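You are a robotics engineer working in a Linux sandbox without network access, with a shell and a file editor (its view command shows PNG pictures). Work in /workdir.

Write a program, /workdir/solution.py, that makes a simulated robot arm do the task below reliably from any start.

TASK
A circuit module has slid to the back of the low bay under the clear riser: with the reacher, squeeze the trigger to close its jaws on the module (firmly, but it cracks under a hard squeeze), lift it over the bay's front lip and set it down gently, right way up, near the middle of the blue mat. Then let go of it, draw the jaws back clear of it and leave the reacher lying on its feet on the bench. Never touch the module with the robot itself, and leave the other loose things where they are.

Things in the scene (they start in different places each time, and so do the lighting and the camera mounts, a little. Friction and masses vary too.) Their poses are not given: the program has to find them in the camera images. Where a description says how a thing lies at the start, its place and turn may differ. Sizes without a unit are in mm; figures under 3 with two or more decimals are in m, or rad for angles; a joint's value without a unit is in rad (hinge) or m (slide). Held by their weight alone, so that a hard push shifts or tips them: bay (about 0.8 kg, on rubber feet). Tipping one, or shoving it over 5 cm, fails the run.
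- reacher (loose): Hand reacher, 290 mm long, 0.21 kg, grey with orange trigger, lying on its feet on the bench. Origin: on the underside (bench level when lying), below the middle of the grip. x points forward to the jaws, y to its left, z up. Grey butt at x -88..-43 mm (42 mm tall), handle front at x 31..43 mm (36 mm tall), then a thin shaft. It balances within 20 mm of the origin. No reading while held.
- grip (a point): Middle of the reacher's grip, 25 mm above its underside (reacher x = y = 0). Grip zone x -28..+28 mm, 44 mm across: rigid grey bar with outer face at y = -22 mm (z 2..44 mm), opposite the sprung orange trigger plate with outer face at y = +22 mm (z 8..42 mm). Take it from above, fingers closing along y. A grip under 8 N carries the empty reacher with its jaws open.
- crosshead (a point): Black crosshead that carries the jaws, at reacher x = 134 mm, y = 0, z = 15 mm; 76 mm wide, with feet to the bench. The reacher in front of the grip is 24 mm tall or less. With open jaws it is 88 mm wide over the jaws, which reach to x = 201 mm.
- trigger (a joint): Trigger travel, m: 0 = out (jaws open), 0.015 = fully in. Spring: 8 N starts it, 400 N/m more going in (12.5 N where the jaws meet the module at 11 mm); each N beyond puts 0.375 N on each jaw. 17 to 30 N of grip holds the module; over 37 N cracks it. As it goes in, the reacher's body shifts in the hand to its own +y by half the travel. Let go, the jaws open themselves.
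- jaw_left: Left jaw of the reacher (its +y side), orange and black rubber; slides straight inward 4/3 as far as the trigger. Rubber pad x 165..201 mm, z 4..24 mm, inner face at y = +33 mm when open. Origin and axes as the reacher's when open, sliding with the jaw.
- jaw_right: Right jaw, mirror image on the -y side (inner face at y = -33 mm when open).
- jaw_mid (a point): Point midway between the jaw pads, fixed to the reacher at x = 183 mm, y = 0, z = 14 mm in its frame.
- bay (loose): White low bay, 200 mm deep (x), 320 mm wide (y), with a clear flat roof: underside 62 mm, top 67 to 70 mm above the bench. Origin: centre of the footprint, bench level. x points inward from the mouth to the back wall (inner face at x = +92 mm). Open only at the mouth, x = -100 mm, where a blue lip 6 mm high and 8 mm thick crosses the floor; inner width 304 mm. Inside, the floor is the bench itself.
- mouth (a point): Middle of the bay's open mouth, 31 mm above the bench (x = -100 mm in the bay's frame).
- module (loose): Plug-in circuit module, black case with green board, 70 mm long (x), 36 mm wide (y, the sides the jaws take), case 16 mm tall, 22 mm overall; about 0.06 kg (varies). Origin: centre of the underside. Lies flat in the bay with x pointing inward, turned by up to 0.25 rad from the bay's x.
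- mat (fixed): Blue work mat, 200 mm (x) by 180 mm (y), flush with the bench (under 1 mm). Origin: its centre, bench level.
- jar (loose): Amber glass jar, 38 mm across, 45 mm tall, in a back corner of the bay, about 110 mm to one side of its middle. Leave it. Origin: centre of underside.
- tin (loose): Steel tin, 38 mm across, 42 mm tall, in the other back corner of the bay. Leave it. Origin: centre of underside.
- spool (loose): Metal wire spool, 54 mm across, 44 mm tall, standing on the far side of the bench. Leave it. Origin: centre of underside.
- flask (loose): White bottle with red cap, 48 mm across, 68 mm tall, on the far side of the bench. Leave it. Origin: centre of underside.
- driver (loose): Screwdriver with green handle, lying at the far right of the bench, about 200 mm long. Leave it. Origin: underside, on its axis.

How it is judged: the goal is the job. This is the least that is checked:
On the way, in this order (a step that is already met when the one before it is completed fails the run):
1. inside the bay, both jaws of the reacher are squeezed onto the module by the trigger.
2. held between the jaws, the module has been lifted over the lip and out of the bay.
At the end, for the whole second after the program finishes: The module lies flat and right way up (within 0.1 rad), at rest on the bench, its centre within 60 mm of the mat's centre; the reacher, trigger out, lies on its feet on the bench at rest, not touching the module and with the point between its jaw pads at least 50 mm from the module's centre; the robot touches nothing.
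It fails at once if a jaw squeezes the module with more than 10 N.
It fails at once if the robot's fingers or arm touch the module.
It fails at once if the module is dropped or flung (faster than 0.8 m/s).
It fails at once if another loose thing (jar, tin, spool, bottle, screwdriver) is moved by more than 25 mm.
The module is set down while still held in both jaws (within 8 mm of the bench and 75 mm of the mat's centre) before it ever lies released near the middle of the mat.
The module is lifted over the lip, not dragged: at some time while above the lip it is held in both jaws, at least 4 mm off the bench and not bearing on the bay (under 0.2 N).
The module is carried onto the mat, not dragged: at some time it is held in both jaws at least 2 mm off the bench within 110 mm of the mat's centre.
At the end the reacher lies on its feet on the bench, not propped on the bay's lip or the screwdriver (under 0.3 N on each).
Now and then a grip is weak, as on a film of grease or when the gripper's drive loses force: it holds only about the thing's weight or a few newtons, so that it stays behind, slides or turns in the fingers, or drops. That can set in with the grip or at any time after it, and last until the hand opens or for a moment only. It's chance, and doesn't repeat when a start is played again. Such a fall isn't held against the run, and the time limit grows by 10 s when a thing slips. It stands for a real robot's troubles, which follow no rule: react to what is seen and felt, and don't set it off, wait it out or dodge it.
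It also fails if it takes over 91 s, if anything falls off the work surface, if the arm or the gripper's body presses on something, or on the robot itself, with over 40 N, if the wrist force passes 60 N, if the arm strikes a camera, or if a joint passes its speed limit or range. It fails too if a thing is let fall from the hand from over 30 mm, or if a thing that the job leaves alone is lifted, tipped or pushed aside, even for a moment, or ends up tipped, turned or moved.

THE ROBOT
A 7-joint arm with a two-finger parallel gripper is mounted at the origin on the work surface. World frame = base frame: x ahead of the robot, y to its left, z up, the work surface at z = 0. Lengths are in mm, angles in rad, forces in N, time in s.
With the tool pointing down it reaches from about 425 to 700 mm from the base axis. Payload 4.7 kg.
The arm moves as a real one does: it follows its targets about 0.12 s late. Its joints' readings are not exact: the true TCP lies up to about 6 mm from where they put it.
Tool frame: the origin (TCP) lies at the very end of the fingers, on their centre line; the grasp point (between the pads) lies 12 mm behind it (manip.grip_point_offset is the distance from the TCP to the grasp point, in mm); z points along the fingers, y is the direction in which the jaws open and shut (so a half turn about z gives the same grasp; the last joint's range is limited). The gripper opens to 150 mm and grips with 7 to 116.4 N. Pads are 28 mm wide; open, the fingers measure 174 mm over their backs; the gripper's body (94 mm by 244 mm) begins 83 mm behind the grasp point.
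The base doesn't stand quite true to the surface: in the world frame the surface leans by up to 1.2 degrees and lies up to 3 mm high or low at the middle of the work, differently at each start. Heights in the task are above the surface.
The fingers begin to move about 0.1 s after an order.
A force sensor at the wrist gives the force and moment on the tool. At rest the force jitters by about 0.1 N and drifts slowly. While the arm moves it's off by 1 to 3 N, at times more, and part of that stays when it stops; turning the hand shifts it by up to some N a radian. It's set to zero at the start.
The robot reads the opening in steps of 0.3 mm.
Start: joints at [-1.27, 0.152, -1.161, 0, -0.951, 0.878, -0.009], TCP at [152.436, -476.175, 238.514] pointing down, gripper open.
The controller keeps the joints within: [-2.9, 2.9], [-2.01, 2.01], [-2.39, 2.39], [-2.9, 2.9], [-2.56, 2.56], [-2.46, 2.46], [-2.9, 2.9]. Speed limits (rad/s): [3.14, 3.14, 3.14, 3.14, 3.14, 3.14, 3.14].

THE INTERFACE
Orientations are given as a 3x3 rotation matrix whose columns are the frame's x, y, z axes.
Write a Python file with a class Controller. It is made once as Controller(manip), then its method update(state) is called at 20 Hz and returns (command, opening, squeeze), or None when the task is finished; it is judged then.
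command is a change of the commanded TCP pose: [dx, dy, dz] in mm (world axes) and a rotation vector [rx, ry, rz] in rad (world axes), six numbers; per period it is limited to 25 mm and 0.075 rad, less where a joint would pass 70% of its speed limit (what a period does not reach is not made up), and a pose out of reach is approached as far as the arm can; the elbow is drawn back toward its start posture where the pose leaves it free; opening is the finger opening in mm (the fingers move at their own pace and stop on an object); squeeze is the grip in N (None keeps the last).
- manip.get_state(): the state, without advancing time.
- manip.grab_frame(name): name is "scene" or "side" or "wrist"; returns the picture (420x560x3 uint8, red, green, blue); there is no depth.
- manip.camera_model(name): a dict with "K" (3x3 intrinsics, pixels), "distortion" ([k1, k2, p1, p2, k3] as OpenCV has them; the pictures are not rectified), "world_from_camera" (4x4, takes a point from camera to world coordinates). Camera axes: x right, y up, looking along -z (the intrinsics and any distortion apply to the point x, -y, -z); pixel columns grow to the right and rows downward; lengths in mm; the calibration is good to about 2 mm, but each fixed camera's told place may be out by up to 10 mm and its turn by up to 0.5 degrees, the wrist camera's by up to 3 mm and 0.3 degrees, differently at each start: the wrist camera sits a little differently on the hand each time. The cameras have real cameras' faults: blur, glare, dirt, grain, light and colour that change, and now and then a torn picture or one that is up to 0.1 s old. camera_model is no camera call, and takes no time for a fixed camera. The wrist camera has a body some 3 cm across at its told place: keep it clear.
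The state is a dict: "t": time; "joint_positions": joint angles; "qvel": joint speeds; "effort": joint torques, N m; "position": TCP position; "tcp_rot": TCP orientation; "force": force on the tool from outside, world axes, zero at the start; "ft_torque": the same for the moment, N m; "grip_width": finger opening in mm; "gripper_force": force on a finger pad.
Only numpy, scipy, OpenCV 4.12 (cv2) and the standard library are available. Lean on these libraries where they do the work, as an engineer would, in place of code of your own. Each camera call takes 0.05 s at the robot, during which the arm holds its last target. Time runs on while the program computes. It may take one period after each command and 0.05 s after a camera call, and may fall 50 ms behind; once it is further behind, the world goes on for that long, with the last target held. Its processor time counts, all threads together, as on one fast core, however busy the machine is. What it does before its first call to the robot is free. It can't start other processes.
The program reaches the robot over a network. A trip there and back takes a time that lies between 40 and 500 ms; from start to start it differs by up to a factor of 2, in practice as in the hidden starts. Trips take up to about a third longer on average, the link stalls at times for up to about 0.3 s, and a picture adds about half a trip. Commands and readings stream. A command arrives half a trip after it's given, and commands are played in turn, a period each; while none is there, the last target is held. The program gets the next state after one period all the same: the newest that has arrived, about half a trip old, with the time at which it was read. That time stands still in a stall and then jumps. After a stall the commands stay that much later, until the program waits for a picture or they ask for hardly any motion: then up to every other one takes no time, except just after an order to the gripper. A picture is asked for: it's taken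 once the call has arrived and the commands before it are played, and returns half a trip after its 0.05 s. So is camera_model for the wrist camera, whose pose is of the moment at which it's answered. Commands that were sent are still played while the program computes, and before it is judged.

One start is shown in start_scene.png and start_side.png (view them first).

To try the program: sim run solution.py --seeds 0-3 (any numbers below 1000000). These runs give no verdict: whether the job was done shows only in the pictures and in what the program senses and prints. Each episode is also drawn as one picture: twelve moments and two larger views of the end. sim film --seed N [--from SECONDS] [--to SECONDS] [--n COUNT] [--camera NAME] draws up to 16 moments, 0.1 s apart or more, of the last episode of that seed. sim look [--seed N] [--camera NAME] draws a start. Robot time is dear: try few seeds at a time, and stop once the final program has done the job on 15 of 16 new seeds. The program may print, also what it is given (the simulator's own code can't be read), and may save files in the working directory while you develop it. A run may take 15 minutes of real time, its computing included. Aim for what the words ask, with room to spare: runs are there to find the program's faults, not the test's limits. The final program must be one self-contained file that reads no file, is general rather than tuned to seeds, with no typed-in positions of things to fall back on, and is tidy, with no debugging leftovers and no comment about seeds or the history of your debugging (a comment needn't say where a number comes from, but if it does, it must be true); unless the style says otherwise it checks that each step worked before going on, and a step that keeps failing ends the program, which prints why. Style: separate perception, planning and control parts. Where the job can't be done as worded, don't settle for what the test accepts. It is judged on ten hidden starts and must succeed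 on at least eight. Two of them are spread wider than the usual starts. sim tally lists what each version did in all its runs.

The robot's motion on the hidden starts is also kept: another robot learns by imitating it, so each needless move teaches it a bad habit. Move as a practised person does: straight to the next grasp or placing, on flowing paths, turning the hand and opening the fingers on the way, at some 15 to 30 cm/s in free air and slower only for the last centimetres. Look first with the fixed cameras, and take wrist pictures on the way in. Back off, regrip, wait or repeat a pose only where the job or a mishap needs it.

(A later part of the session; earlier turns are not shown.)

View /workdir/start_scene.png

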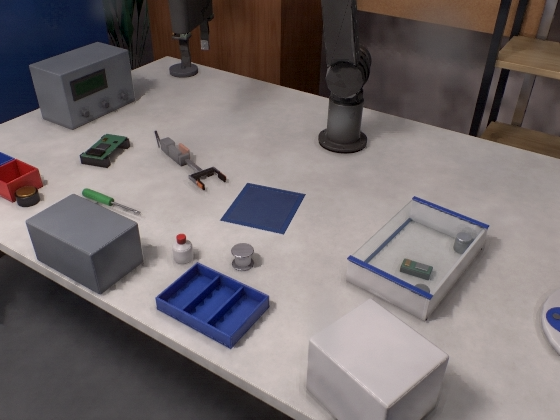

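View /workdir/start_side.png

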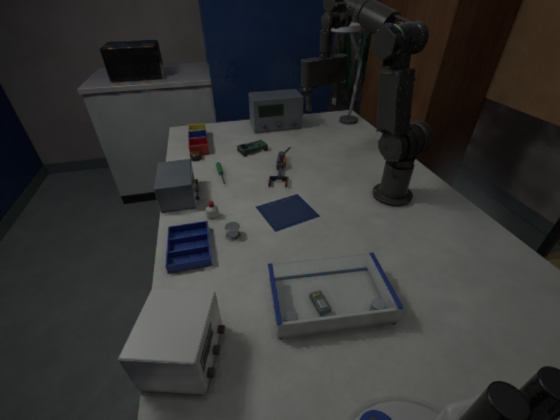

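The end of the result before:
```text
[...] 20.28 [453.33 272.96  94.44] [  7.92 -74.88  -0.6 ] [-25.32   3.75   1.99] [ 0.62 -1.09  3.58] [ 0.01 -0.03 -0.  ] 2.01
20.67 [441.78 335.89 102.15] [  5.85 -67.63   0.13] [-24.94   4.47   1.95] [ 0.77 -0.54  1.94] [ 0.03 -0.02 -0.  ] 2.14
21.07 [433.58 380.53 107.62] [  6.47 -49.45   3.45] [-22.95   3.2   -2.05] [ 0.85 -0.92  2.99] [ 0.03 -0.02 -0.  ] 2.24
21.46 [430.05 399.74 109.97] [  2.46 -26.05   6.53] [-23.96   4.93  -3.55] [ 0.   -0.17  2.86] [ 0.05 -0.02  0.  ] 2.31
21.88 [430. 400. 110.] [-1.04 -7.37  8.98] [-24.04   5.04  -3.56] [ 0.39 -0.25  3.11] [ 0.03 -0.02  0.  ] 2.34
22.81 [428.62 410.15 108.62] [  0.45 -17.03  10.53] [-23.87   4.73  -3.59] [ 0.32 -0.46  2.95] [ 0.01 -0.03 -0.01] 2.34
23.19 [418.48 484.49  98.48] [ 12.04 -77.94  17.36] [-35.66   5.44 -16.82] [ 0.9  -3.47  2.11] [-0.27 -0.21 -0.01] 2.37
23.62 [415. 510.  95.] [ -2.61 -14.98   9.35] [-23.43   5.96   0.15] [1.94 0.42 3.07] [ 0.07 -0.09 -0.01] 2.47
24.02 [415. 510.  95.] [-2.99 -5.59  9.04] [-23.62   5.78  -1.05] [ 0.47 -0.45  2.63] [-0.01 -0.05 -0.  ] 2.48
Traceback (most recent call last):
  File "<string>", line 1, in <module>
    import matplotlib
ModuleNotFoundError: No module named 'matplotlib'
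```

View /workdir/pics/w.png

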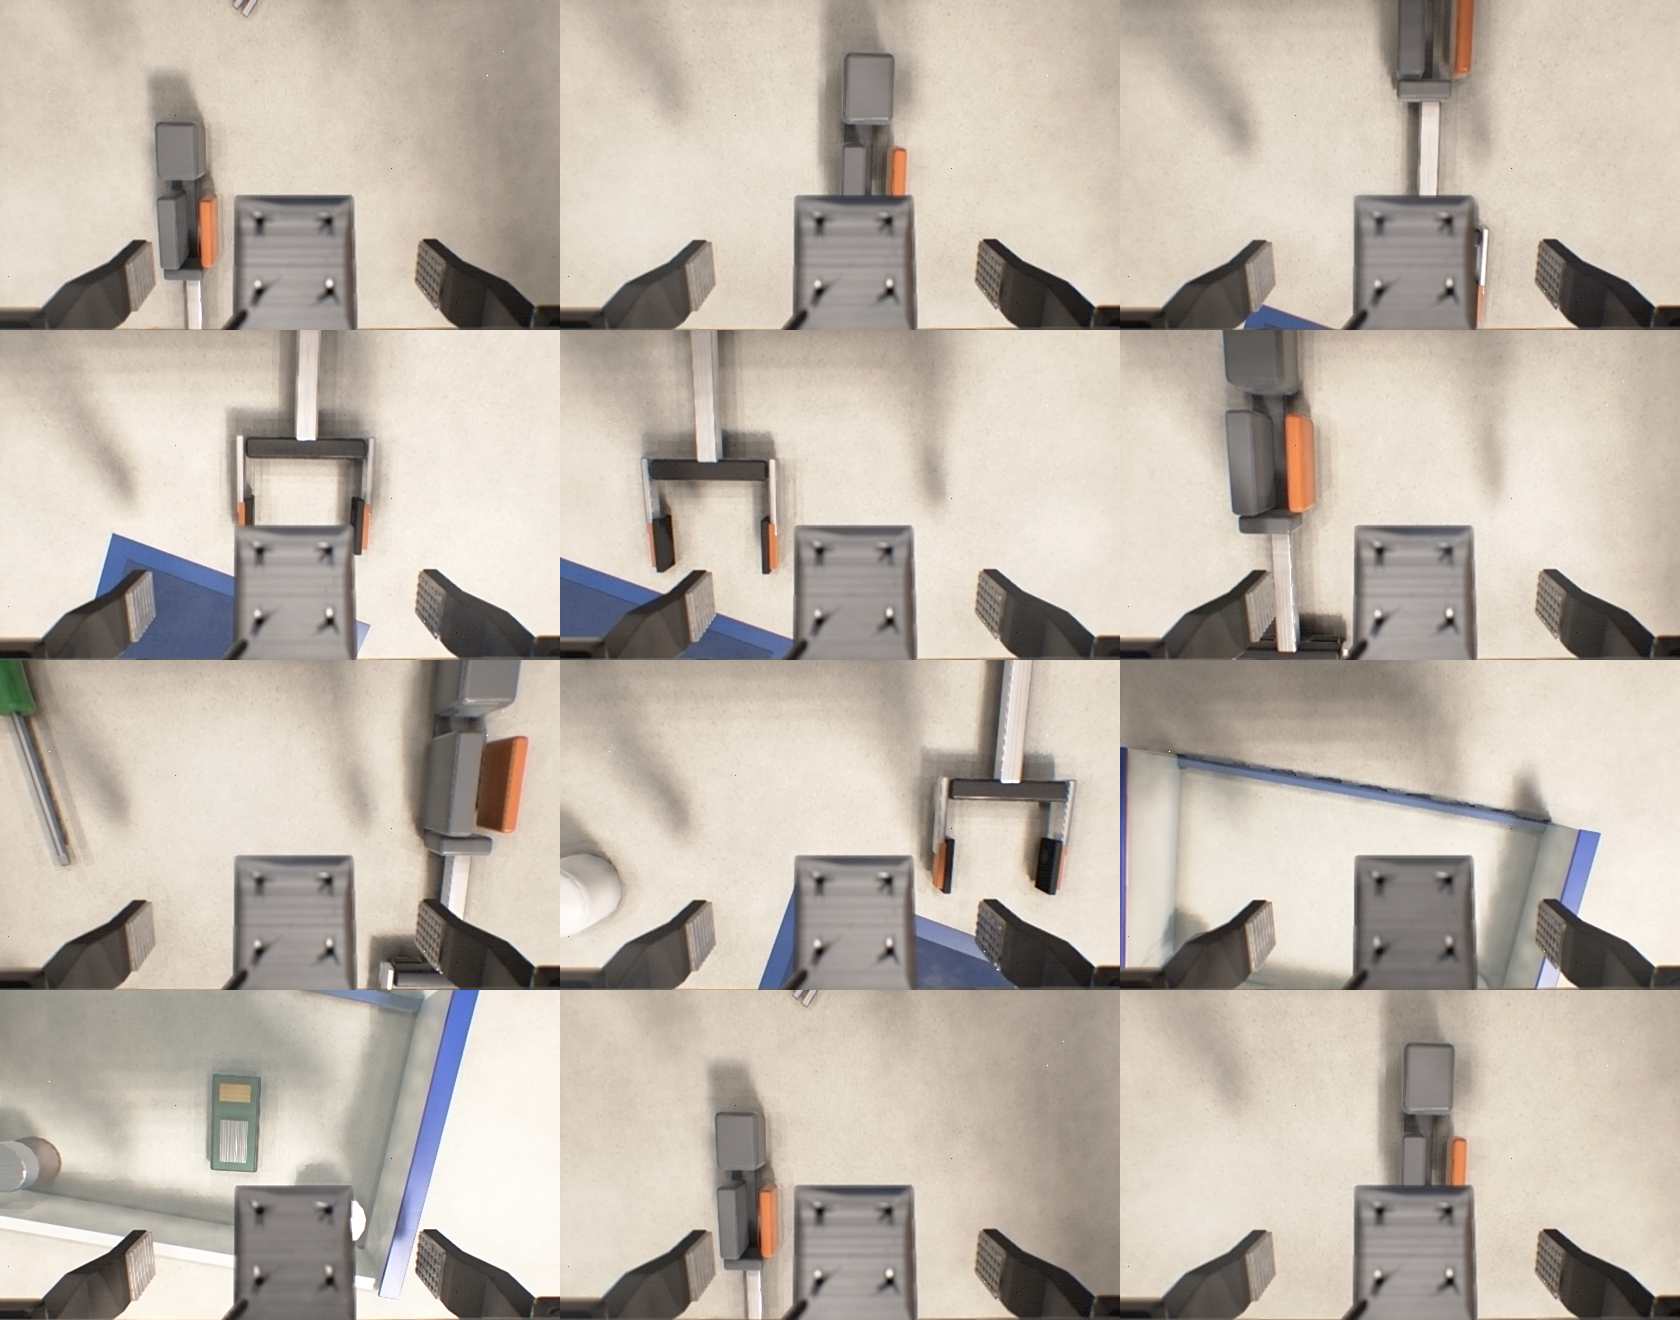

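```bash
cd /workdir; cat > a2.py <<'E'
import pickle,cv2,numpy as np
L,P=pickle.load(open('data/p1.pkl','rb'))
W=P[3:]
def rect(p,o,yaw,z,xr,yr,s=4):
    m=p[2];X,Y=np.meshgrid(np.arange(*xr,1/s),np.arange(yr[1],yr[0],-1/s));c,n=np.cos(yaw),np.sin(yaw)
    Q=np.dstack([o[0]+c*X-n*Y,o[1]+n*X+c*Y,0*X+z+o[2]]).reshape(-1,3)
    T=np.linalg.inv(m['world_from_camera']);q=(Q@T[:3,:3].T+T[:3,3])*[1,-1,-1]
    uv=cv2.projectPoints(q,np.zeros(3),np.zeros(3),m['K'],m['distortion'])[0].reshape(*X.shape,2).astype('f4')
    im=cv2.remap(p[1],uv,None,cv2.INTER_CUBIC)
    for x in range(xr[0],xr[1],10):
        for y in range(yr[0],yr[1],10): cv2.circle(im,(int((x-xr[0])*s),int((yr[1]-y)*s)),2 if (y==0 and x%50==0) else 1,(255,0,255) if y==0 or x%50==0 else (0,200,0),-1)
    return im
def ray(p,uv):
    m=p[2];q=cv2.undistortPoints(np.array([[uv]],float),m['K'],m['distortion'])[0,0];T=m['world_from_camera'];d=T[:3,:3]@[q[0],-q[1],-1];return T[:3,3],d/np.linalg.norm(d)
def tri(*o):
    A=0;b=0
    for i,uv in o:
        c,d=ray(W[i],uv);M=np.eye(3)-np.outer(d,d);A=A+M;b=b+M@c
    return np.linalg.solve(A,b)
if __name__=='__main__':
    a=tri((0,(206,197)),(1,(339,149)),(5,(173,86)),(6,(520,77)));print('trig back',a)
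    b=tri((3,(306,109)),(4,(146,131)),(7,(452,121)));print('shaft end',b)
    yaw=np.arctan2(*(b-a)[1::-1])+np.arcsin(18/np.linalg.norm((b-a)[:2]));c,n=np.cos(yaw),np.sin(yaw)
    o=a-[c*-28-n*18,n*-28+c*18,42];print(o,yaw)
    r=[np.hstack([rect(W[1],o,yaw,42,(-100,0),(-50,50)),rect(W[2],o,yaw,38,(0,100),(-50,50)),rect(W[3],o,yaw,22,(100,210),(-50,50))]),
       np.hstack([rect(W[5],o,yaw,42,(-100,100),(-50,50)),rect(W[4],o,yaw,22,(100,210),(-50,50))]),
       np.hstack([rect(W[6],o,yaw,42,(-50,50),(-50,50)),rect(W[9],(428,450,o[2]),1.53,18,(-50,50),(-50,50)),rect(W[7],o,yaw,22,(100,210),(-50,50))])]
    cv2.imwrite('pics/w.png',np.vstack(r)[...,::-1])
    import glob
    D=[pickle.load(open(f,'rb')) for f in sorted(glob.glob('data/s0_*'))]
    cv2.imwrite('pics/b.png',cv2.resize(np.hstack([D[1]['scene'][170:310,340:490],D[6]['side'][220:360,220:375]]),None,fx=5,fy=5,interpolation=cv2.INTER_CUBIC)[...,::-1])
    for i,uv,z in [(8,(460,170),69),(8,(480,173),69),(9,(381,306),69),(9,(396,309),69),(8,(60,95),6),(8,(60,106),6),(8,(430,162),6),(8,(427,173),6),(8,(7,88),69)]:
        c,d=ray(W[i],uv);print(uv,(c+d*(z+o[2]-c[2])/d[2]).round(1))
E
python3 a2.py
```

View /workdir/pics/w.png

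View /workdir/pics/b.png

```text
trig back [ 389.46397589 -323.67387863   38.32193479]
shaft end [ 411.90625206 -169.35875046   25.62614902]
[ 408.2609038  -296.2025208    -3.67806521] 1.5420653520242045
(460, 170) [304.3 353.1  65.3]
(480, 173) [289.8 355.5  65.3]
(381, 306) [344.7 556.   65.3]
(396, 309) [333.8 558.7  65.3]
(60, 95) [610.2 291.6   2.3]
(60, 106) [611.5 300.3   2.3]
(430, 162) [300.5 354.7   2.3]
(427, 173) [302.6 364.1   2.3]
(7, 88) [609.6 291.1  65.3]
```

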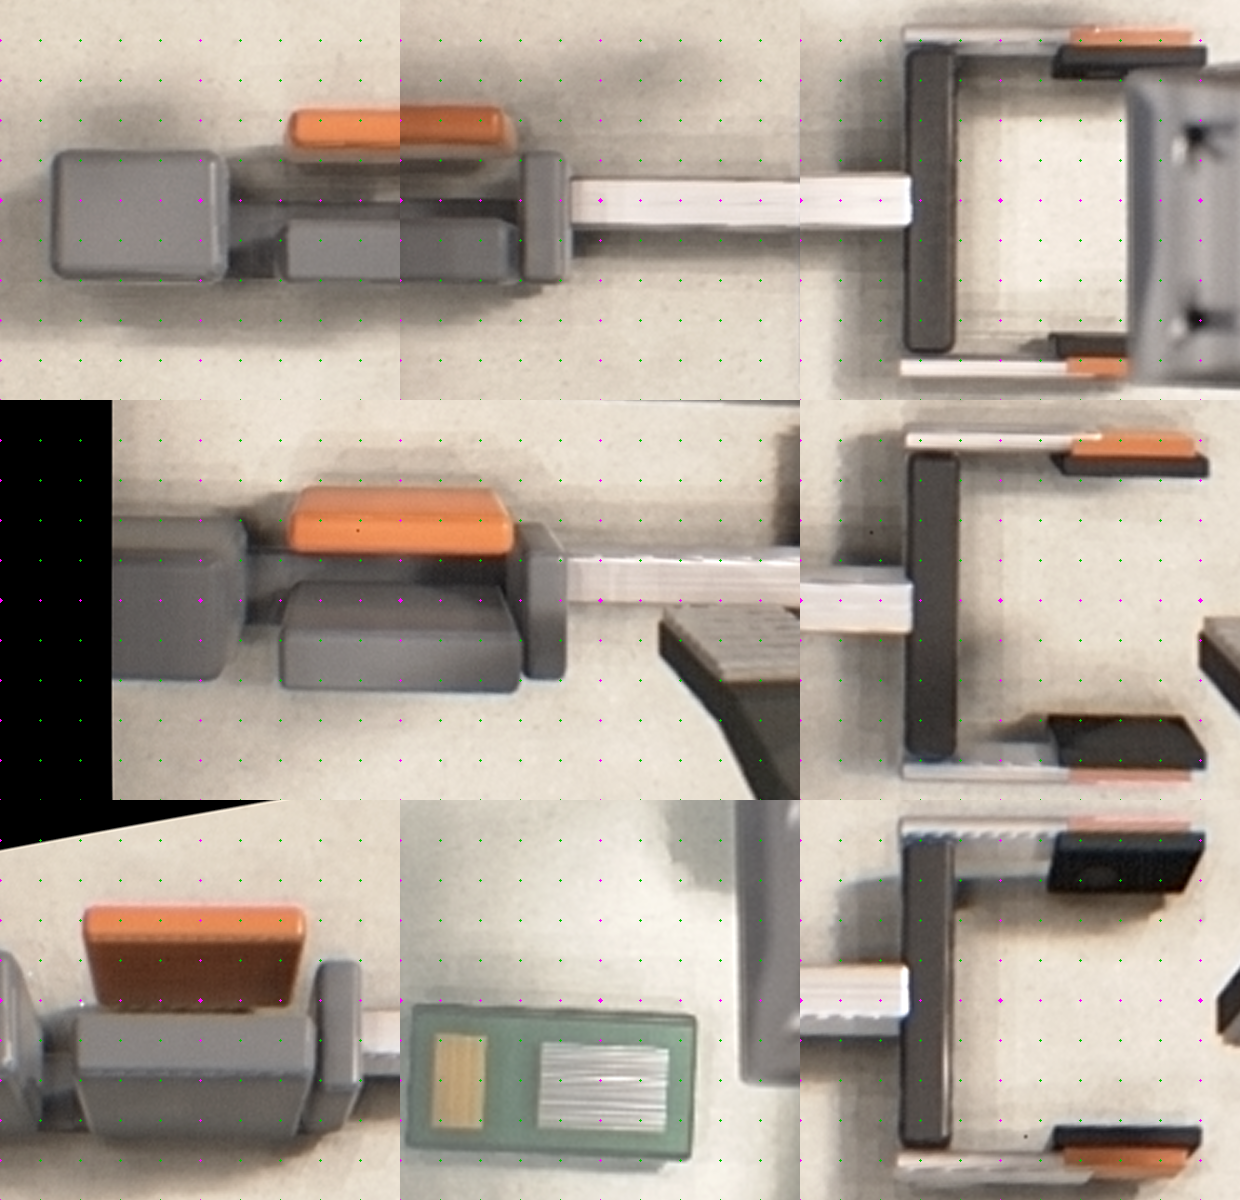

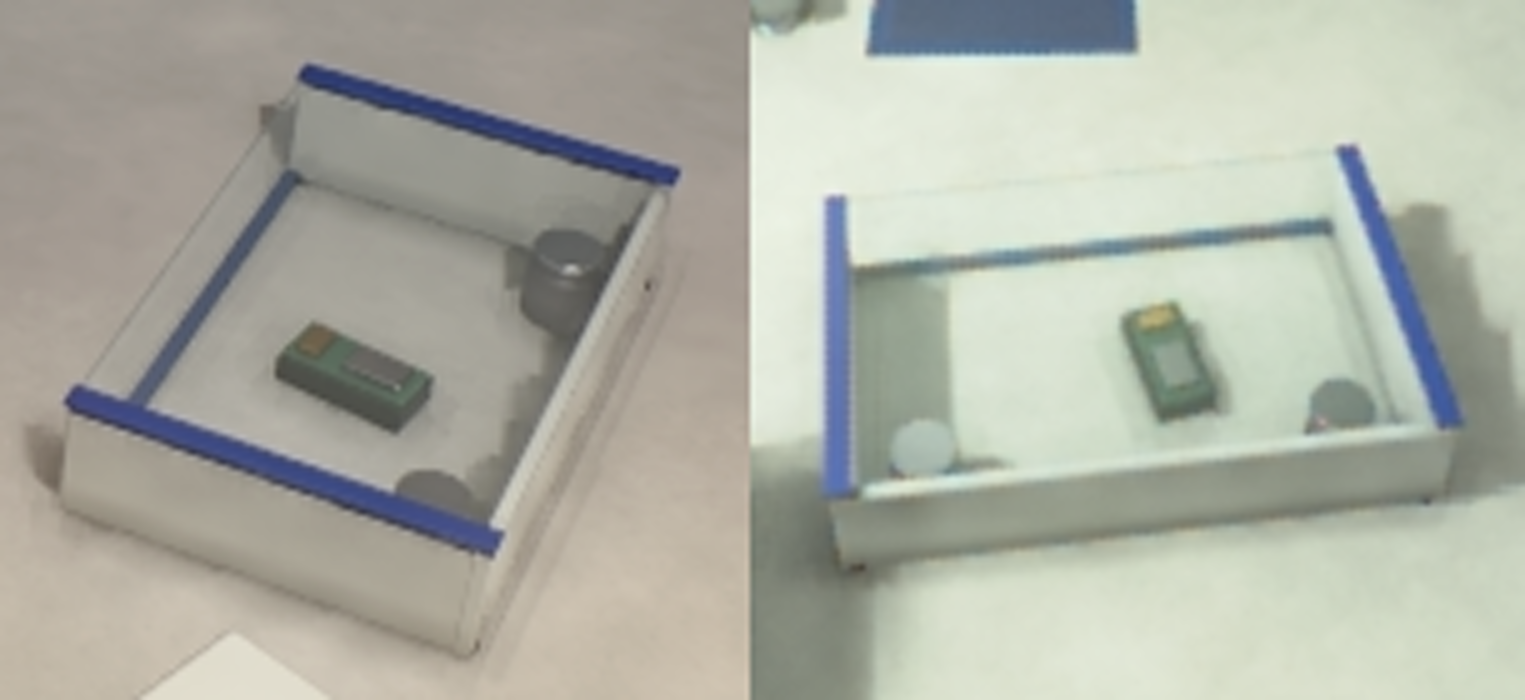

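```bash
cd /workdir; mkdir -p src; cat > src/a_head.py <<'E'
"""Fetch a circuit module from a low bay with a hand reacher and set it on the mat.

Perception fits box models of the things to the pictures, planning lays out the
reacher's paths over the bench, and control plays them while watching the grip.
Lengths are in mm and poses are 4x4 matrices. The "bench" frame is the world frame
levelled so that the bench is its plane z = 0.
"""
import itertools
from collections import deque, namedtuple

import cv2
import numpy as np
from scipy.interpolate import BPoly
from scipy.ndimage import map_coordinates
from scipy.optimize import least_squares
from scipy.spatial.transform import Rotation

cv2.setNumThreads(1)


class StepFailed(Exception):
    """A step did not work; it may be tried again."""


class GiveUp(Exception):
    """The job cannot be carried on."""


# ----------------------------------------------------------------------------
# Geometry
# ----------------------------------------------------------------------------

JAW_MID = 183.0         # along the reacher, from its grip
JAW_TIP = 201.0
GRIP_HEIGHT = 25.0
GRIP_WIDTH = 44.0       # with the trigger out
TRIGGER_TRAVEL = 11.0   # until the jaws meet the module
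MOUTH = -100.0          # along the bay, from its centre
MODULE_HALF = 35.0
REACH = 720.0           # from the base axis


def planar(x=0.0, y=0.0, z=0.0, yaw=0.0):
    c, s = np.cos(yaw), np.sin(yaw)
    return np.array([[c, -s, 0, x], [s, c, 0, y], [0, 0, 1, z], [0, 0, 0, 1.0]])


def rigid(rotation, position):
    pose = np.eye(4)
    pose[:3, :3], pose[:3, 3] = rotation, position
    return pose


def displacement(six):
    """The pose given by a shift and a rotation vector."""
    return rigid(cv2.Rodrigues(np.array(six[3:], float))[0], six[:3])


def difference(to, start):
    """Shift and rotation vector from one pose to another, in their common axes."""
    turn = Rotation.from_matrix(to[:3, :3] @ start[:3, :3].T).as_rotvec()
    return np.r_[to[:3, 3] - start[:3, 3], turn]


def inverse(pose):
    return np.linalg.inv(pose)


def apply(pose, points):
    return np.asarray(points) @ pose[:3, :3].T + pose[:3, 3]


def heading(pose):
    return np.arctan2(pose[1, 0], pose[0, 0])


def tilt(pose):
    return np.arccos(min(pose[2, 2], 1.0))


def wrap(angle):
    return (angle + np.pi) % (2 * np.pi) - np.pi


E
cat > src/b_perc.py <<'E'
# ----------------------------------------------------------------------------
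# Perception
# ----------------------------------------------------------------------------

# Colours are relative to the bench's.
GREY, BLACK, METAL = (.42, .43, .45), (.2, .21, .21), (.75, .75, .75)
ORANGE, GOLD, GREEN = (.85, .42, .25), (.8, .7, .42), (.42, .58, .48)
BLUE, WHITE = (.25, .35, .65), (.9, .92, .9)

CELL = 4.0
GRID_X, GRID_Y = np.meshgrid(np.arange(100, 900, CELL), np.arange(-720, 720, CELL), indexing="ij")

# Points of a thing, at one height, where a feature should (weight > 0) or should not show.
Cue = namedtuple("Cue", "feature height weight points")


class Shape:
    """A thing made of boxes (x0, x1, y0, y1, z0, z1, colour), with cues to find it by."""

    QUADS = np.array([[0, 1, 3, 2], [4, 5, 7, 6], [0, 1, 5, 4], [2, 3, 7, 6], [0, 2, 6, 4], [1, 3, 7, 5]])
    NORMALS = np.array([[-1., 0, 0], [1, 0, 0], [0, -1, 0], [0, 1, 0], [0, 0, -1], [0, 0, 1]])

    def __init__(self, name, boxes, cues=(), landmarks=()):
        self.name, self.cues, self.landmarks = name, cues, np.array(landmarks, float)
        self.corners = np.array([list(itertools.product(sorted(b[:2]), sorted(b[2:4]), b[4:6]))
                                 for b in boxes], float)
        self.colours = np.array([b[6] for b in boxes])


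def lattice(xs, ys):
    return list(itertools.product(xs, ys))


def head_boxes(travel):
    """The reacher from its shaft forward, with the trigger in by `travel`."""
    face = 33 - travel * 4 / 3
    boxes = [(43, 128, -6, 6, 12, 24, METAL), (128, 140, -38, 38, 8, 22, BLACK)]
    for side in (-1, 1):
        boxes += [(140 if travel else 127, 167, side * (face + 6), side * (face + 10), 8, 22, METAL),
                  (167, 199, side * (face + 6), side * (face + 11), 6, 22, ORANGE),
                  (165, 201, side * face, side * (face + 6), 4, 24, BLACK)]
    return boxes


HANDLE_BOXES = [(-88, -43, -20, 12, 0, 42, GREY), (-43, 31, -20, 0, 2, 12, GREY),
                (-30, 30, -22, -6, 12, 44, GREY), (-28, 28, 13, 22, 8, 42, ORANGE),
                (31, 43, -20, 12, 2, 36, GREY)]
HANDLE = Shape("reacher's handle", HANDLE_BOXES, [
    Cue("orange", 40, 1.0, lattice((-22, 0, 22), (17,))),
    Cue("orange", 40, -0.5, lattice((-36, 36), (17,)) + lattice((0,), (5, 36))),
    Cue("dark", 40, 0.5, lattice((-80, -52), (-14, 6)) + lattice((-20, 20), (-14,)))])
OPEN_HEAD = Shape("reacher's head", head_boxes(0))
SHUT_HEAD = Shape("reacher's head", head_boxes(TRIGGER_TRAVEL))
REACHER = Shape("reacher", HANDLE_BOXES + head_boxes(0), [
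    Cue("orange", 38, 0.6, lattice((-18, 0, 18), (17,))),
    Cue("dark", 25, 0.5, lattice((-75, -55, -15, 15), (-10,))),
    Cue("dark", 14, 0.7, lattice((134,), (-30, -10, 10, 30)) + lattice((175, 192), (-36, 36))),
    Cue("dark", 14, -0.6, lattice((-65, 85), (-48, 48)) + lattice((-125, 180), (0,)))],
    [(-40, 0, 30), (160, 0, 15)])
MODULE = Shape("module", [(-35, 35, -18, 18, 0, 16, (.33, .37, .35)), (-34, 34, -17, 17, 16, 18, GREEN),
                          (-29, -16, -12, 12, 18, 21, GOLD), (-3, 29, -11, 11, 18, 22, METAL)], [
    Cue("green", 14, 0.7, lattice((-28, -10, 10, 28), (-13, 13))),
    Cue("dark", 10, 1.0, lattice((-30, -10, 10, 30), (-16, 16)) + lattice((-34, 34), (0,))),
    Cue("dark", 10, -1.0, lattice((-25, 0, 25), (-36, 36)) + lattice((-54, 54), (-12, 12)))],
    [(0, 0, 12)])
MAT = Shape("mat", [(-100, 100, -90, 90, 0, 0.5, BLUE), (-88, 88, -78, 78, 0.5, 0.6, BLUE)], [
    Cue("blue", 0, 1.0, lattice((-90, -30, 30, 90), (-80, -27, 27, 80))),
    Cue("blue", 0, -1.0, lattice((-112, 112), (-70, 0, 70)) + lattice((-80, 0, 80), (-102, 102)))],
    [(x, y, 0) for x, y in lattice((-70, 70), (-60, 60))])
BAY = Shape("bay", [(-100, -92, -152, 152, 0, 6, BLUE), (92, 100, -152, 152, 2, 66, WHITE)]
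            + [(-100, 100, side * 152, side * 160, 2, 62, WHITE) for side in (-1, 1)]
            + [(-101, 101, side * 149, side * 161, 62, 70, BLUE) for side in (-1, 1)], [
    Cue("blue", 67, 1.0, lattice((-92, -46, 0, 46, 92), (-155, 155))),
    Cue("blue", 3, 0.5, lattice((-96,), (-90, -30, 30, 90))),
    Cue("blue", 67, -1.5, lattice((-60, 60), (-180, -130, 130, 180)) + lattice((-115, 115), (-155, 155)))],
    [(x, y, 67) for x, y in lattice((-70, 70), (-155, 155))])


def blur(image, sigma):
    return cv2.GaussianBlur(image, (0, 0), sigma).reshape(image.shape)


def square(size):
    return np.ones((size, size), np.uint8)


class View:
    """A picture, undistorted and scaled so that the bench is white, with its camera's pose."""

    def __init__(self, picture, model, pose, usable=None, shrink=1):
        self.pose = pose
        self.K = np.array(model["K"], float)
        image = picture.astype(np.float32)
        self.usable = np.ones(image.shape[:2], bool) if usable is None else usable
        if np.any(model["distortion"]):
            image = cv2.undistort(image, self.K, np.array(model["distortion"], float))
        if shrink > 1:
            image = cv2.resize(image, None, fx=1 / shrink, fy=1 / shrink, interpolation=cv2.INTER_AREA)
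            self.usable = self.usable[::shrink, ::shrink]
            self.K[:2, 2] -= (shrink - 1) / 2
            self.K[:2] /= shrink
        self.image = self._whiten(image)
        self._features, self._maps = None, {}

    def _whiten(self, image):
        height, width = self.usable.shape
        ground = np.dstack([GRID_X, GRID_Y, 0 * GRID_X])[::4, ::4].reshape(-1, 3)
        pixels = self.project(ground).round().astype(int)
        u, v = pixels[np.all((pixels >= 0) & (pixels < (width, height)), axis=1)].T
        image = image / np.maximum(np.median(image[v, u][self.usable[v, u]], axis=0), 1)
        light = cv2.resize(image, None, fx=1 / 7, fy=1 / 7, interpolation=cv2.INTER_AREA).mean(axis=2)
        light = blur(cv2.morphologyEx(cv2.medianBlur(light, 3), cv2.MORPH_CLOSE, square(9)), 1.5)
        return image / np.maximum(cv2.resize(light, (width, height)), 0.1)[..., None]

    def project(self, points, pose=None):
        pose = self.pose if pose is None else pose
        local = (points - pose[:3, 3]) @ pose[:3, :3]
        return local[..., :2] / local[..., 2:] * (-self.K[0, 0], self.K[1, 1]) + self.K[:2, 2]

    def feature(self, name):
        """How strongly each pixel shows a colour or a sharp edge, from 0 to 1."""
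        if self._features is None:
            r, g, b = cv2.split(blur(self.image, 0.7))
            level = (r + g + b) / 3
            around = cv2.morphologyEx(level, cv2.MORPH_CLOSE, square(35))
            blue = np.clip((b - r) / (level + 0.1) * 2.2 - 0.15, 0, 1)
            self._features = {
                "blue": blue,
                "orange": (r - np.maximum(g, b)) / (level + 0.1) * 2.5 - 0.1,
                "green": (g - np.maximum(r, b)) / (level + 0.1) * 10,
                "dark": np.clip((1 - level / (around + 0.01)) * 2 - 0.2, 0, 1) * (1 - blue),
                "edge": cv2.morphologyEx(level, cv2.MORPH_GRADIENT, square(3))}
        return np.clip(self._features[name], 0, 1)

    def from_above(self, name, height):
        """A feature laid out on the grid, as if all that is seen were at that height."""
        if height not in self._maps:
            ground = np.array([[0, CELL, GRID_X[0, 0]], [CELL, 0, GRID_Y[0, 0]], [0, 0, height], [0, 0, 1]])
            self._maps[height] = self.K @ np.diag([1, -1, -1]) @ inverse(self.pose)[:3] @ ground
        return cv2.warpPerspective(self.feature(name), self._maps[height], GRID_X.shape[::-1],
                                   flags=cv2.INTER_LINEAR | cv2.WARP_INVERSE_MAP)


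def cue_scores(shape, view, yaws, region):
    """For each grid cell of a region, the best score of a shape's cues there and its yaw."""
    margin = int(220 / CELL)
    left, top, width, height = cv2.boundingRect(region.astype(np.uint8))
    layers = [np.pad(blur(view.from_above(cue.feature, cue.height), 0.8), margin)
              * np.float32(cue.weight / len(cue.points)) for cue in shape.cues]
    totals = np.zeros((len(yaws), height, width), np.float32)
    for total, yaw in zip(totals, yaws):
        turn = planar(yaw=yaw)[:2, :2] / CELL
        for cue, layer in zip(shape.cues, layers):
            for i, j in np.rint(cue.points @ turn.T).astype(int) + (top + margin, left + margin):
                total += layer[i:i + height, j:j + width]
    score, best = np.zeros((2, *region.shape), np.float32)
    score[top:top + height, left:left + width] = totals.max(axis=0)
    best[top:top + height, left:left + width] = yaws[totals.argmax(axis=0)]
    return score * region, best


def search(shape, views, yaws, region, slack=20.0):
    """A rough pose in each view, at the place where the views agree best to within `slack`."""
    results = [cue_scores(shape, view, yaws, region) for view in views]
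    window = square(2 * int(slack / CELL) + 1)
    agreement = sum(cv2.dilate(score, window) for score, _ in results)
    near = cv2.dilate(np.uint8(agreement == agreement.max()), window)
    poses = []
    for score, best in results:
        cell = np.argmax(np.where(near, score, -np.inf))
        poses.append(planar(GRID_X.flat[cell], GRID_Y.flat[cell], 0, best.flat[cell]))
    return poses


def disc(centre, radius):
    return np.hypot(GRID_X - centre[0], GRID_Y - centre[1]) < radius


class Patch:
    """The part of a view around some posed shapes, for comparing a drawing of them with it.

    Each face's colour is fitted to the picture, and only fine detail is compared, so that
    glare and soft shadows matter little.
    """

    OVERSAMPLE = 4
    LENS_BLUR = 0.6

    def __init__(self, view, things, smoothing):
        self.view, self.smoothing = view, smoothing
        corners = self._corners(things)
        pixels = view.project(corners).reshape(-1, 2)
        self.origin = np.maximum(pixels.min(axis=0).astype(int) - 7, 0)
        end = np.minimum(pixels.max(axis=0).astype(int) + 9, view.usable.shape[::-1])
        self.size = tuple(end - self.origin)
        if min(self.size) < 8:
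            raise StepFailed(f"the {things[0][0].name} is out of view")
        window = np.s_[self.origin[1]:end[1], self.origin[0]:end[0]]
        image, usable = view.image[window], view.usable[window]
        self.boxes, self.faces = self._far_to_near(things, corners)
        self.nominal = np.concatenate([shape.colours for shape, _ in things])[self.boxes]

        cover = self._coverage(corners)
        solid = cover.sum(axis=2, keepdims=True)
        outside = np.float32((cv2.dilate(solid, square(3)) == 0) & usable)[..., None]
        self.background = sum(w * cv2.blur(image * outside, (k, k)) for k, w in ((5, 1), (31, 0.01))) / (
            sum(w * cv2.blur(outside, (k, k)) for k, w in ((5, 1), (31, 0.01)))[..., None] + 1e-6)
        self.used = (cv2.dilate(solid, square(7)) > 0) & (cv2.erode(np.uint8(usable), square(5)) > 0)
        self.signal = self._detail(image - self.background)
        target = self._detail(image) - self._detail((1 - solid) * self.background, self.LENS_BLUR)
        basis = self._detail(cover, self.LENS_BLUR)
        pull = 0.15 * smoothing ** 2
        self.colours = np.linalg.solve(basis.T @ basis + pull * np.eye(len(self.faces)),
                                       basis.T @ target + pull * self.nominal)
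        self.residual = target - basis @ np.float32(self.colours)

    @staticmethod
    def _corners(things):
        return np.concatenate([apply(pose, shape.corners) for shape, pose in things])

    def _far_to_near(self, things, corners):
        """Box and face numbers of the faces turned to the camera, in drawing order."""
        normals = np.concatenate([[Shape.NORMALS @ pose[:3, :3].T] * len(shape.corners) for shape, pose in things])
        offsets = np.einsum("afk,afk->af", normals, corners[:, Shape.QUADS[:, 0]])
        facing = normals @ self.view.pose[:3, 3] > offsets
        gaps = np.einsum("afk,bck->afbc", normals, corners) - offsets[..., None, None]
        beyond = (gaps.min(axis=3) > -3) & (gaps.mean(axis=3) > 0)
        covered_by = (beyond & facing[..., None]).any(axis=1) | (beyond & ~facing[..., None]).any(axis=1).T
        covered_by &= ~covered_by.T
        layer = np.zeros(len(corners))
        for _ in corners:
            layer = (covered_by * (layer[:, None] + 1)).max(axis=0)
        order = np.argsort(layer, kind="stable")
        boxes, faces = np.nonzero(facing[order])
        return order[boxes], faces

    def _paint(self, corners, inks, channels):
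        scale = self.OVERSAMPLE
        canvas = np.zeros((self.size[1] * scale, self.size[0] * scale, channels), np.uint8)
        pixels = (self.view.project(corners) - self.origin + 0.5) * scale - 0.5
        quads = np.int32(np.rint(16 * pixels[self.boxes[:, None], Shape.QUADS[self.faces]]))
        for quad, ink in zip(quads, inks):
            cv2.fillConvexPoly(canvas, quad, ink, cv2.LINE_8, 4)
        return canvas

    def _coverage(self, corners):
        """The share of each pixel that each face covers."""
        count, (width, height) = len(self.faces), self.size
        labels = self._paint(corners, range(1, count + 1), 1)[..., 0]
        v, u = np.nonzero(labels)
        slots = (v // self.OVERSAMPLE * width + u // self.OVERSAMPLE) * count + labels[v, u] - 1
        hits = np.bincount(slots, minlength=width * height * count)
        return np.float32(hits).reshape(height, width, count) / self.OVERSAMPLE ** 2

    def _detail(self, image, extra_blur=0.0):
        sigma = np.hypot(self.smoothing, extra_blur)
        smooth = cv2.GaussianBlur(image, (2 * int(2 * sigma + 1) + 1,) * 2, sigma)
        return (smooth - cv2.blur(smooth, (2 * int(2 * self.smoothing + 2) + 1,) * 2))[self.used]

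    def draw(self, things):
        """The things over the background, in the fitted colours."""
        inks = np.c_[self.colours * 100, np.full(len(self.colours), 100)].tolist()
        drawn = self._paint(self._corners(things), inks, 4)
        while drawn.shape[1] > self.size[0]:
            drawn = cv2.resize(drawn, None, fx=0.5, fy=0.5, interpolation=cv2.INTER_AREA)
        drawn = np.float32(drawn) / 100
        return drawn[..., :3] + (1 - drawn[..., 3:]) * self.background

    def normal_equations(self, nudged):
        """Robust Gauss-Newton terms, given for each unknown the things nudged up and down."""
        slopes = np.dstack([self._detail(self.draw(up) - self.draw(down), self.LENS_BLUR) / 2 for up, down in nudged])
        misfit = (self.residual ** 2).mean(axis=1)
        weight = np.repeat(1 / (4 * misfit.mean() + misfit + 1e-6), 3) / 5
        slopes = slopes.reshape(-1, len(nudged))
        return (slopes.T * weight) @ slopes, (slopes.T * weight) @ self.residual.ravel()

    def quality(self):
        """The share of the picture's detail that the drawing explains."""
        return 1 - (self.residual ** 2).sum() / ((self.signal ** 2).sum() + 1e-6)


def fit(build, spreads, views, start=None, smoothings=(1.6, 1.6, 1.0, 0.6, 0.6)):
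    """Adjust parameters until the things that `build` makes of them match the views.

    The parameters come in sixes (shift, rotation vector) and are expected to lie within about
    `spreads` of zero. Returns them and the quality of the match in each view.
    """
    spreads = np.array(spreads, float)
    values = np.zeros(len(spreads)) if start is None else np.array(start, float)
    free = np.flatnonzero(spreads)
    steps = np.resize([1.2, 1.2, 1.2, 0.02, 0.015, 0.015], len(spreads))
    stiffness = (steps[free] / spreads[free]) ** 2
    for smoothing in smoothings:
        patches = [Patch(view, build(values), smoothing) for view in views]
        nudged = [(build(values + step), build(values - step)) for step in np.diag(steps)[free]]
        matrix, vector = map(sum, zip(*(patch.normal_equations(nudged) for patch in patches)))
        move = np.linalg.solve(matrix + np.diag(stiffness), vector - stiffness * values[free] / steps[free])
        values[free] += np.clip(move, -5, 5) * steps[free]
    return values, np.array([patch.quality() for patch in patches])


def fit_pose(shape, views, guess, spreads=(20, 20, 0, 0, 0, 0.2)):
    values, quality = fit(lambda v: [(shape, guess @ displacement(v))], spreads, views)
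    return guess @ displacement(values), quality


E
cat > t1.py <<'E'
import os;os.environ['OPENBLAS_NUM_THREADS']='1'
import pickle,glob,time
exec(open('src/a_head.py').read()+open('src/b_perc.py').read())
np.set_printoptions(precision=2,suppress=True,linewidth=190)
D=[pickle.load(open(f,'rb')) for f in sorted(glob.glob('data/s0_*'))]
def xy(p): return np.r_[p[:2,3],heading(p)]
out=[]
for k,d in enumerate(D):
    t=time.time();V=[View(d[n],d[n+'_m'],d[n+'_m']['world_from_camera']) for n in('scene','side')];print(k,time.time()-t)
    R={}
    for sh,yaws in ((MAT,np.arange(0,np.pi,.13)),(BAY,np.arange(0,2*np.pi,.08)),(REACHER,np.arange(0,2*np.pi,.08)),(MODULE,None)):
        reg=disc((0,0),REACH+(60 if sh is REACHER else 0))
        if sh is MODULE:
            b=R['bay'][0][0];yaws=heading(b)+np.arange(-.5,.51,.1);reg=disc(apply(b,(15,0,0)),95)
        t=time.time();g=search(sh,V,yaws,reg);t1=time.time()
        r=[fit_pose(sh,[v],p) for v,p in zip(V,g)];R[sh.name]=r
        print('  ',sh.name,*[(str(xy(p))+str(xy(p)-xy(p0))+str(q)) for (p,q),p0 in zip(r,g)],'%.2f %.2f'%(t1-t,time.time()-t1))
    print('   in bay',[xy(inverse(R['bay'][i][0])@R['module'][i][0]) for i in (0,1)])
    out.append({n:[p for p,q in r] for n,r in R.items()})
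pickle.dump(out,open('data/fits.pkl','wb'))
E
python3 t1.py
```

```text
0 0.03816676139831543
   mat [475.22   7.2    2.77][-0.78 -0.8   0.04][0.94] [494.75  17.62   2.78][-1.25  1.62  0.05][0.82] 0.07 0.04
   bay [448.02 421.68   1.37][0.02 1.68 0.01][0.42] [475.58 425.15   1.38][-0.42  1.15  0.02][0.83] 0.11 0.10
   reacher [ 399.77 -298.57    1.53][-4.23 -2.57  0.01][0.67] [ 418.54 -282.34    1.54][2.54 1.66 0.02][0.76] 0.08 0.04
   module [421.7 439.9   1.5][-2.3  -0.1   0.13][0.82] [445.48 440.06   1.48][1.48 0.06 0.01][0.79] 0.01 0.02
   in bay [array([12.54, 29.46,  0.13]), array([ 9.08, 32.34,  0.1 ])]
1 0.009461164474487305
   mat [518.48  41.03   2.73][2.48 1.03 0.  ][0.81] [507.23  36.87   2.73][-0.77  0.87  0.  ][0.9] 0.04 0.04
   bay [435.49 391.97   1.6 ][-0.51 -0.03  0.  ][0.69] [431.54 391.67   1.59][-0.46 -0.33 -0.01][0.74] 0.09 0.10
   reacher [ 611.45 -284.26    2.07][-0.55 -0.26 -0.01][0.79] [ 598.89 -291.02    2.07][-1.11 -3.02 -0.01][0.87] 0.08 0.04
   module [446.3  384.74   1.42][-1.7   0.74  0.02][0.78] [436.51 386.33   1.43][ 0.51 -1.67  0.03][0.9] 0.01 0.02
   in bay [array([ -7.57, -10.57,  -0.18]), array([-5.43, -4.87, -0.16])]
2 0.007519721984863281
   mat [522.62  33.29   3.03][2.62 1.29 0.04][0.76] [527.04  33.1    3.02][-0.96  5.1   0.03][0.75] 0.04 0.04
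   bay [515.9  306.22   1.41][-0.1  -1.78 -0.03][0.75] [525.52 304.45   1.41][ 1.52  0.45 -0.03][0.88] 0.08 0.10
   reacher [ 552.53 -205.29    1.64][-3.47 -1.29 -0.04][0.64] [ 553.91 -202.51    1.62][1.91 1.49 0.02][0.8] 0.08 0.05
   module [499.45 312.85   1.13][-0.55  0.85 -0.08][0.74] [508.14 310.91   1.2 ][ 0.14 -1.09 -0.01][0.84] 0.01 0.02
   in bay [array([ 3.95, 17.29, -0.28]), array([ 3.51, 18.2 , -0.2 ])]
3 0.007978439331054688
   mat [494.13  12.47   0.21][ 2.13  0.47 -0.05][0.93] [477.09   4.75   0.21][-2.91  0.75 -0.05][0.9] 0.04 0.04
   bay [587.86 363.92   1.75][-0.14 -0.08 -0.01][0.57] [572.85 364.53   1.76][ 0.85  0.53 -0.  ][0.83] 0.09 0.11
   reacher [ 579.42 -294.64    1.78][-0.58 -2.64  0.02][0.68] [ 561.42 -301.93    1.8 ][-2.58  2.07 -0.04][0.76] 0.08 0.05
   module [595.16 363.44   1.7 ][-4.84 -0.56 -0.05][0.71] [580.16 361.38   1.69][ 0.16 -2.62 -0.06][0.82] 0.01 0.02
   in bay [array([-1.79, -7.09, -0.05]), array([-4.45, -6.6 , -0.06])]
4 0.007748842239379883
   mat [525.55  -7.16   0.17][-2.45  0.84  0.04][0.87] [543.92   6.38   0.17][-0.08  2.38  0.04][0.87] 0.04 0.04
   bay [532.59  10.23   1.77][4.59 2.23 0.01][0.21] [504.58  34.4    2.9 ][0.58 6.4  0.02][0.15] 0.09 0.07
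   reacher [ 481.44 -410.75    1.28][ 1.44  1.25 -0.  ][0.79] [ 500.75 -386.73    1.27][-3.25  1.27 -0.01][0.87] 0.07 0.04
   module [456.6   38.56   1.72][ 8.6  -1.44  0.05][0.61] [473.78  -4.13   1.76][-2.22 -4.13 -0.01][0.69] 0.01 0.02
   in bay [array([42.95, 68.8 , -0.05]), array([20.68, 44.78, -1.14])]
5 0.007936716079711914
   mat [488.08  28.99   0.06][ 0.08 -3.01  0.06][0.86] [493.29  47.46  -3.13][-6.71 -0.54 -6.25][0.49] 0.04 0.04
   bay [449.59 224.24   1.49][ 1.59  0.24 -0.03][0.56] [458.48 233.21   1.48][-1.52  1.21  0.04][0.72] 0.09 0.09
   reacher [ 550.19 -376.19    1.53][-1.81 -0.19  0.01][0.66] [ 548.01 -349.67    1.53][ 0.01 -1.67  0.01][0.82] 0.08 0.04
   module [462.7  215.76   1.28][-1.3  -0.24  0.09][0.68] [467.56 227.49   1.27][-0.44 -4.51 -0.12][0.81] 0.01 0.02
   in bay [array([ -7.38, -13.77,  -0.21]), array([-4.9 , -9.55, -0.22])]
6 0.008289337158203125
   mat [513.    38.57   2.92][ 1.   -1.43  0.06][0.93] [528.66  34.34   2.91][ 0.66 -1.66  0.05][0.96] 0.04 0.04
   bay [516.79 417.99   1.46][ 0.79 -2.01  0.02][0.64] [535.72 412.36   1.46][-0.28  0.36  0.02][0.85] 0.09 0.12
   reacher [ 567.77 -316.05    1.61][-0.23 -4.05  0.01][0.74] [ 579.71 -316.71    1.62][3.71 3.29 0.02][0.8] 0.08 0.05
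   module [487.65 418.98   1.64][-0.35  2.98  0.08][0.79] [505.32 412.     1.64][ 1.32 -4.   -0.12][0.86] 0.01 0.02
   in bay [array([-2.29, 29.06,  0.18]), array([-3.66, 30.18,  0.18])]
7 0.007553815841674805
   mat [461.24  45.01   0.11][ 1.24  1.01 -0.02][0.95] [453.13  51.28   0.1 ][ 1.13 -0.72 -0.03][0.94] 0.05 0.04
   bay [704.59 102.41  -3.08][ 0.59  2.41 -0.  ][-0.3] [702.02  86.59  -3.08][-1.98  2.59  0.  ][-0.02] 0.09 0.09
   reacher [ 552.04 -254.69    1.68][-3.96 -2.69  0.  ][0.72] [ 539.22 -249.29    1.68][-0.78  2.71  0.  ][0.86] 0.08 0.05
   module [718.14  13.8    2.92][2.14 1.8  0.02][0.27] [720.73   9.89   2.77][ 0.73 -2.11 -0.13][0.41] 0.01 0.02
   in bay [array([-8.5 , 89.23, -0.28]), array([-14.06,  77.69,  -0.43])]
8 0.009973287582397461
   mat [510.74  20.9    1.9 ][-9.26  4.9  -0.05][0.71] [495.06  16.78   0.33][-0.94  0.78 -0.06][0.87] 0.04 0.04
   bay [458.98 359.8    1.68][ 2.98 -0.2  -0.  ][0.69] [438.41 349.1    1.69][-1.59  1.1   0.01][0.57] 0.09 0.10
   reacher [ 529.37 -218.68    1.29][-2.63  1.32  0.01][0.69] [ 513.08 -231.96    1.31][ 1.08 -3.96  0.03][0.81] 0.08 0.05
   module [466.84 372.99   1.58][-5.16  0.99  0.01][0.8] [444.76 360.63   1.61][ 0.76 -3.37  0.13][0.87] 0.01 0.02
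   in bay [array([12.26, -9.24, -0.09]), array([10.71, -7.65, -0.08])]
9 0.00771784782409668
   mat [524.33  12.08   2.93][0.33 0.08 0.07][0.91] [519.85  13.34   2.93][-0.15  1.34 -0.06][0.85] 0.04 0.04
   bay [527.99 323.48   1.43][-0.01 -0.52 -0.01][0.69] [524.83 324.33   1.45][0.83 0.33 0.01][0.87] 0.09 0.10
   reacher [ 598.68 -360.34    1.36][-1.32 -0.34  0.  ][0.68] [ 594.57 -348.02    1.36][-1.43 -4.02  0.  ][0.82] 0.09 0.05
   module [559.12 322.27   1.63][-4.88  2.27 -0.  ][0.67] [554.79 321.42   1.59][-1.21  1.42 -0.04][0.79] 0.01 0.02
   in bay [array([  3.17, -30.99,   0.2 ]), array([  0.85, -30.1 ,   0.14])]
10 0.010233163833618164
   mat [518.27  20.87   2.97][ 2.27  0.87 -0.02][0.83] [522.19  34.56   2.98][ 2.19  6.56 -0.01][0.68] 0.04 0.04
   bay [456.66 362.63   1.68][ 0.66 -1.37  0.  ][0.78] [460.2  372.94   1.7 ][0.2  0.94 0.02][0.76] 0.09 0.10
   reacher [ 557.01 -220.45    1.66][-2.99 -0.45 -0.02][0.69] [ 563.   -200.1     1.67][-1.   -0.1  -0.01][0.73] 0.08 0.05
   module [422.68 366.22   1.87][-5.32  2.22 -0.01][0.74] [427.18 376.42   1.87][-0.82  0.42  0.09][0.86] 0.01 0.02
   in bay [array([ 7.34, 33.37,  0.19]), array([ 7.63, 32.32,  0.18])]
11 0.008084297180175781
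   mat [490.39  39.71   0.39][-5.61  3.71  0.13][0.85] [502.38  43.36   0.39][-1.62 -0.64 -0.  ][0.87] 0.04 0.04
   bay [498.98 295.43   1.38][-1.02  3.43  0.02][0.62] [510.32 299.72   1.38][2.32 3.72 0.02][0.73] 0.09 0.10
   reacher [ 444.03 -343.55    1.68][-3.97  0.45  0.  ][0.71] [ 459.56 -335.89    1.69][-0.44  0.11  0.01][0.83] 0.08 0.05
   module [464.72 294.39   1.15][-7.28 -5.61  0.07][0.81] [475.19 300.35   1.2 ][-0.81 -3.65  0.12][0.67] 0.01 0.02
   in bay [array([-7.54, 33.43, -0.23]), array([-5.99, 34.62, -0.18])]
```

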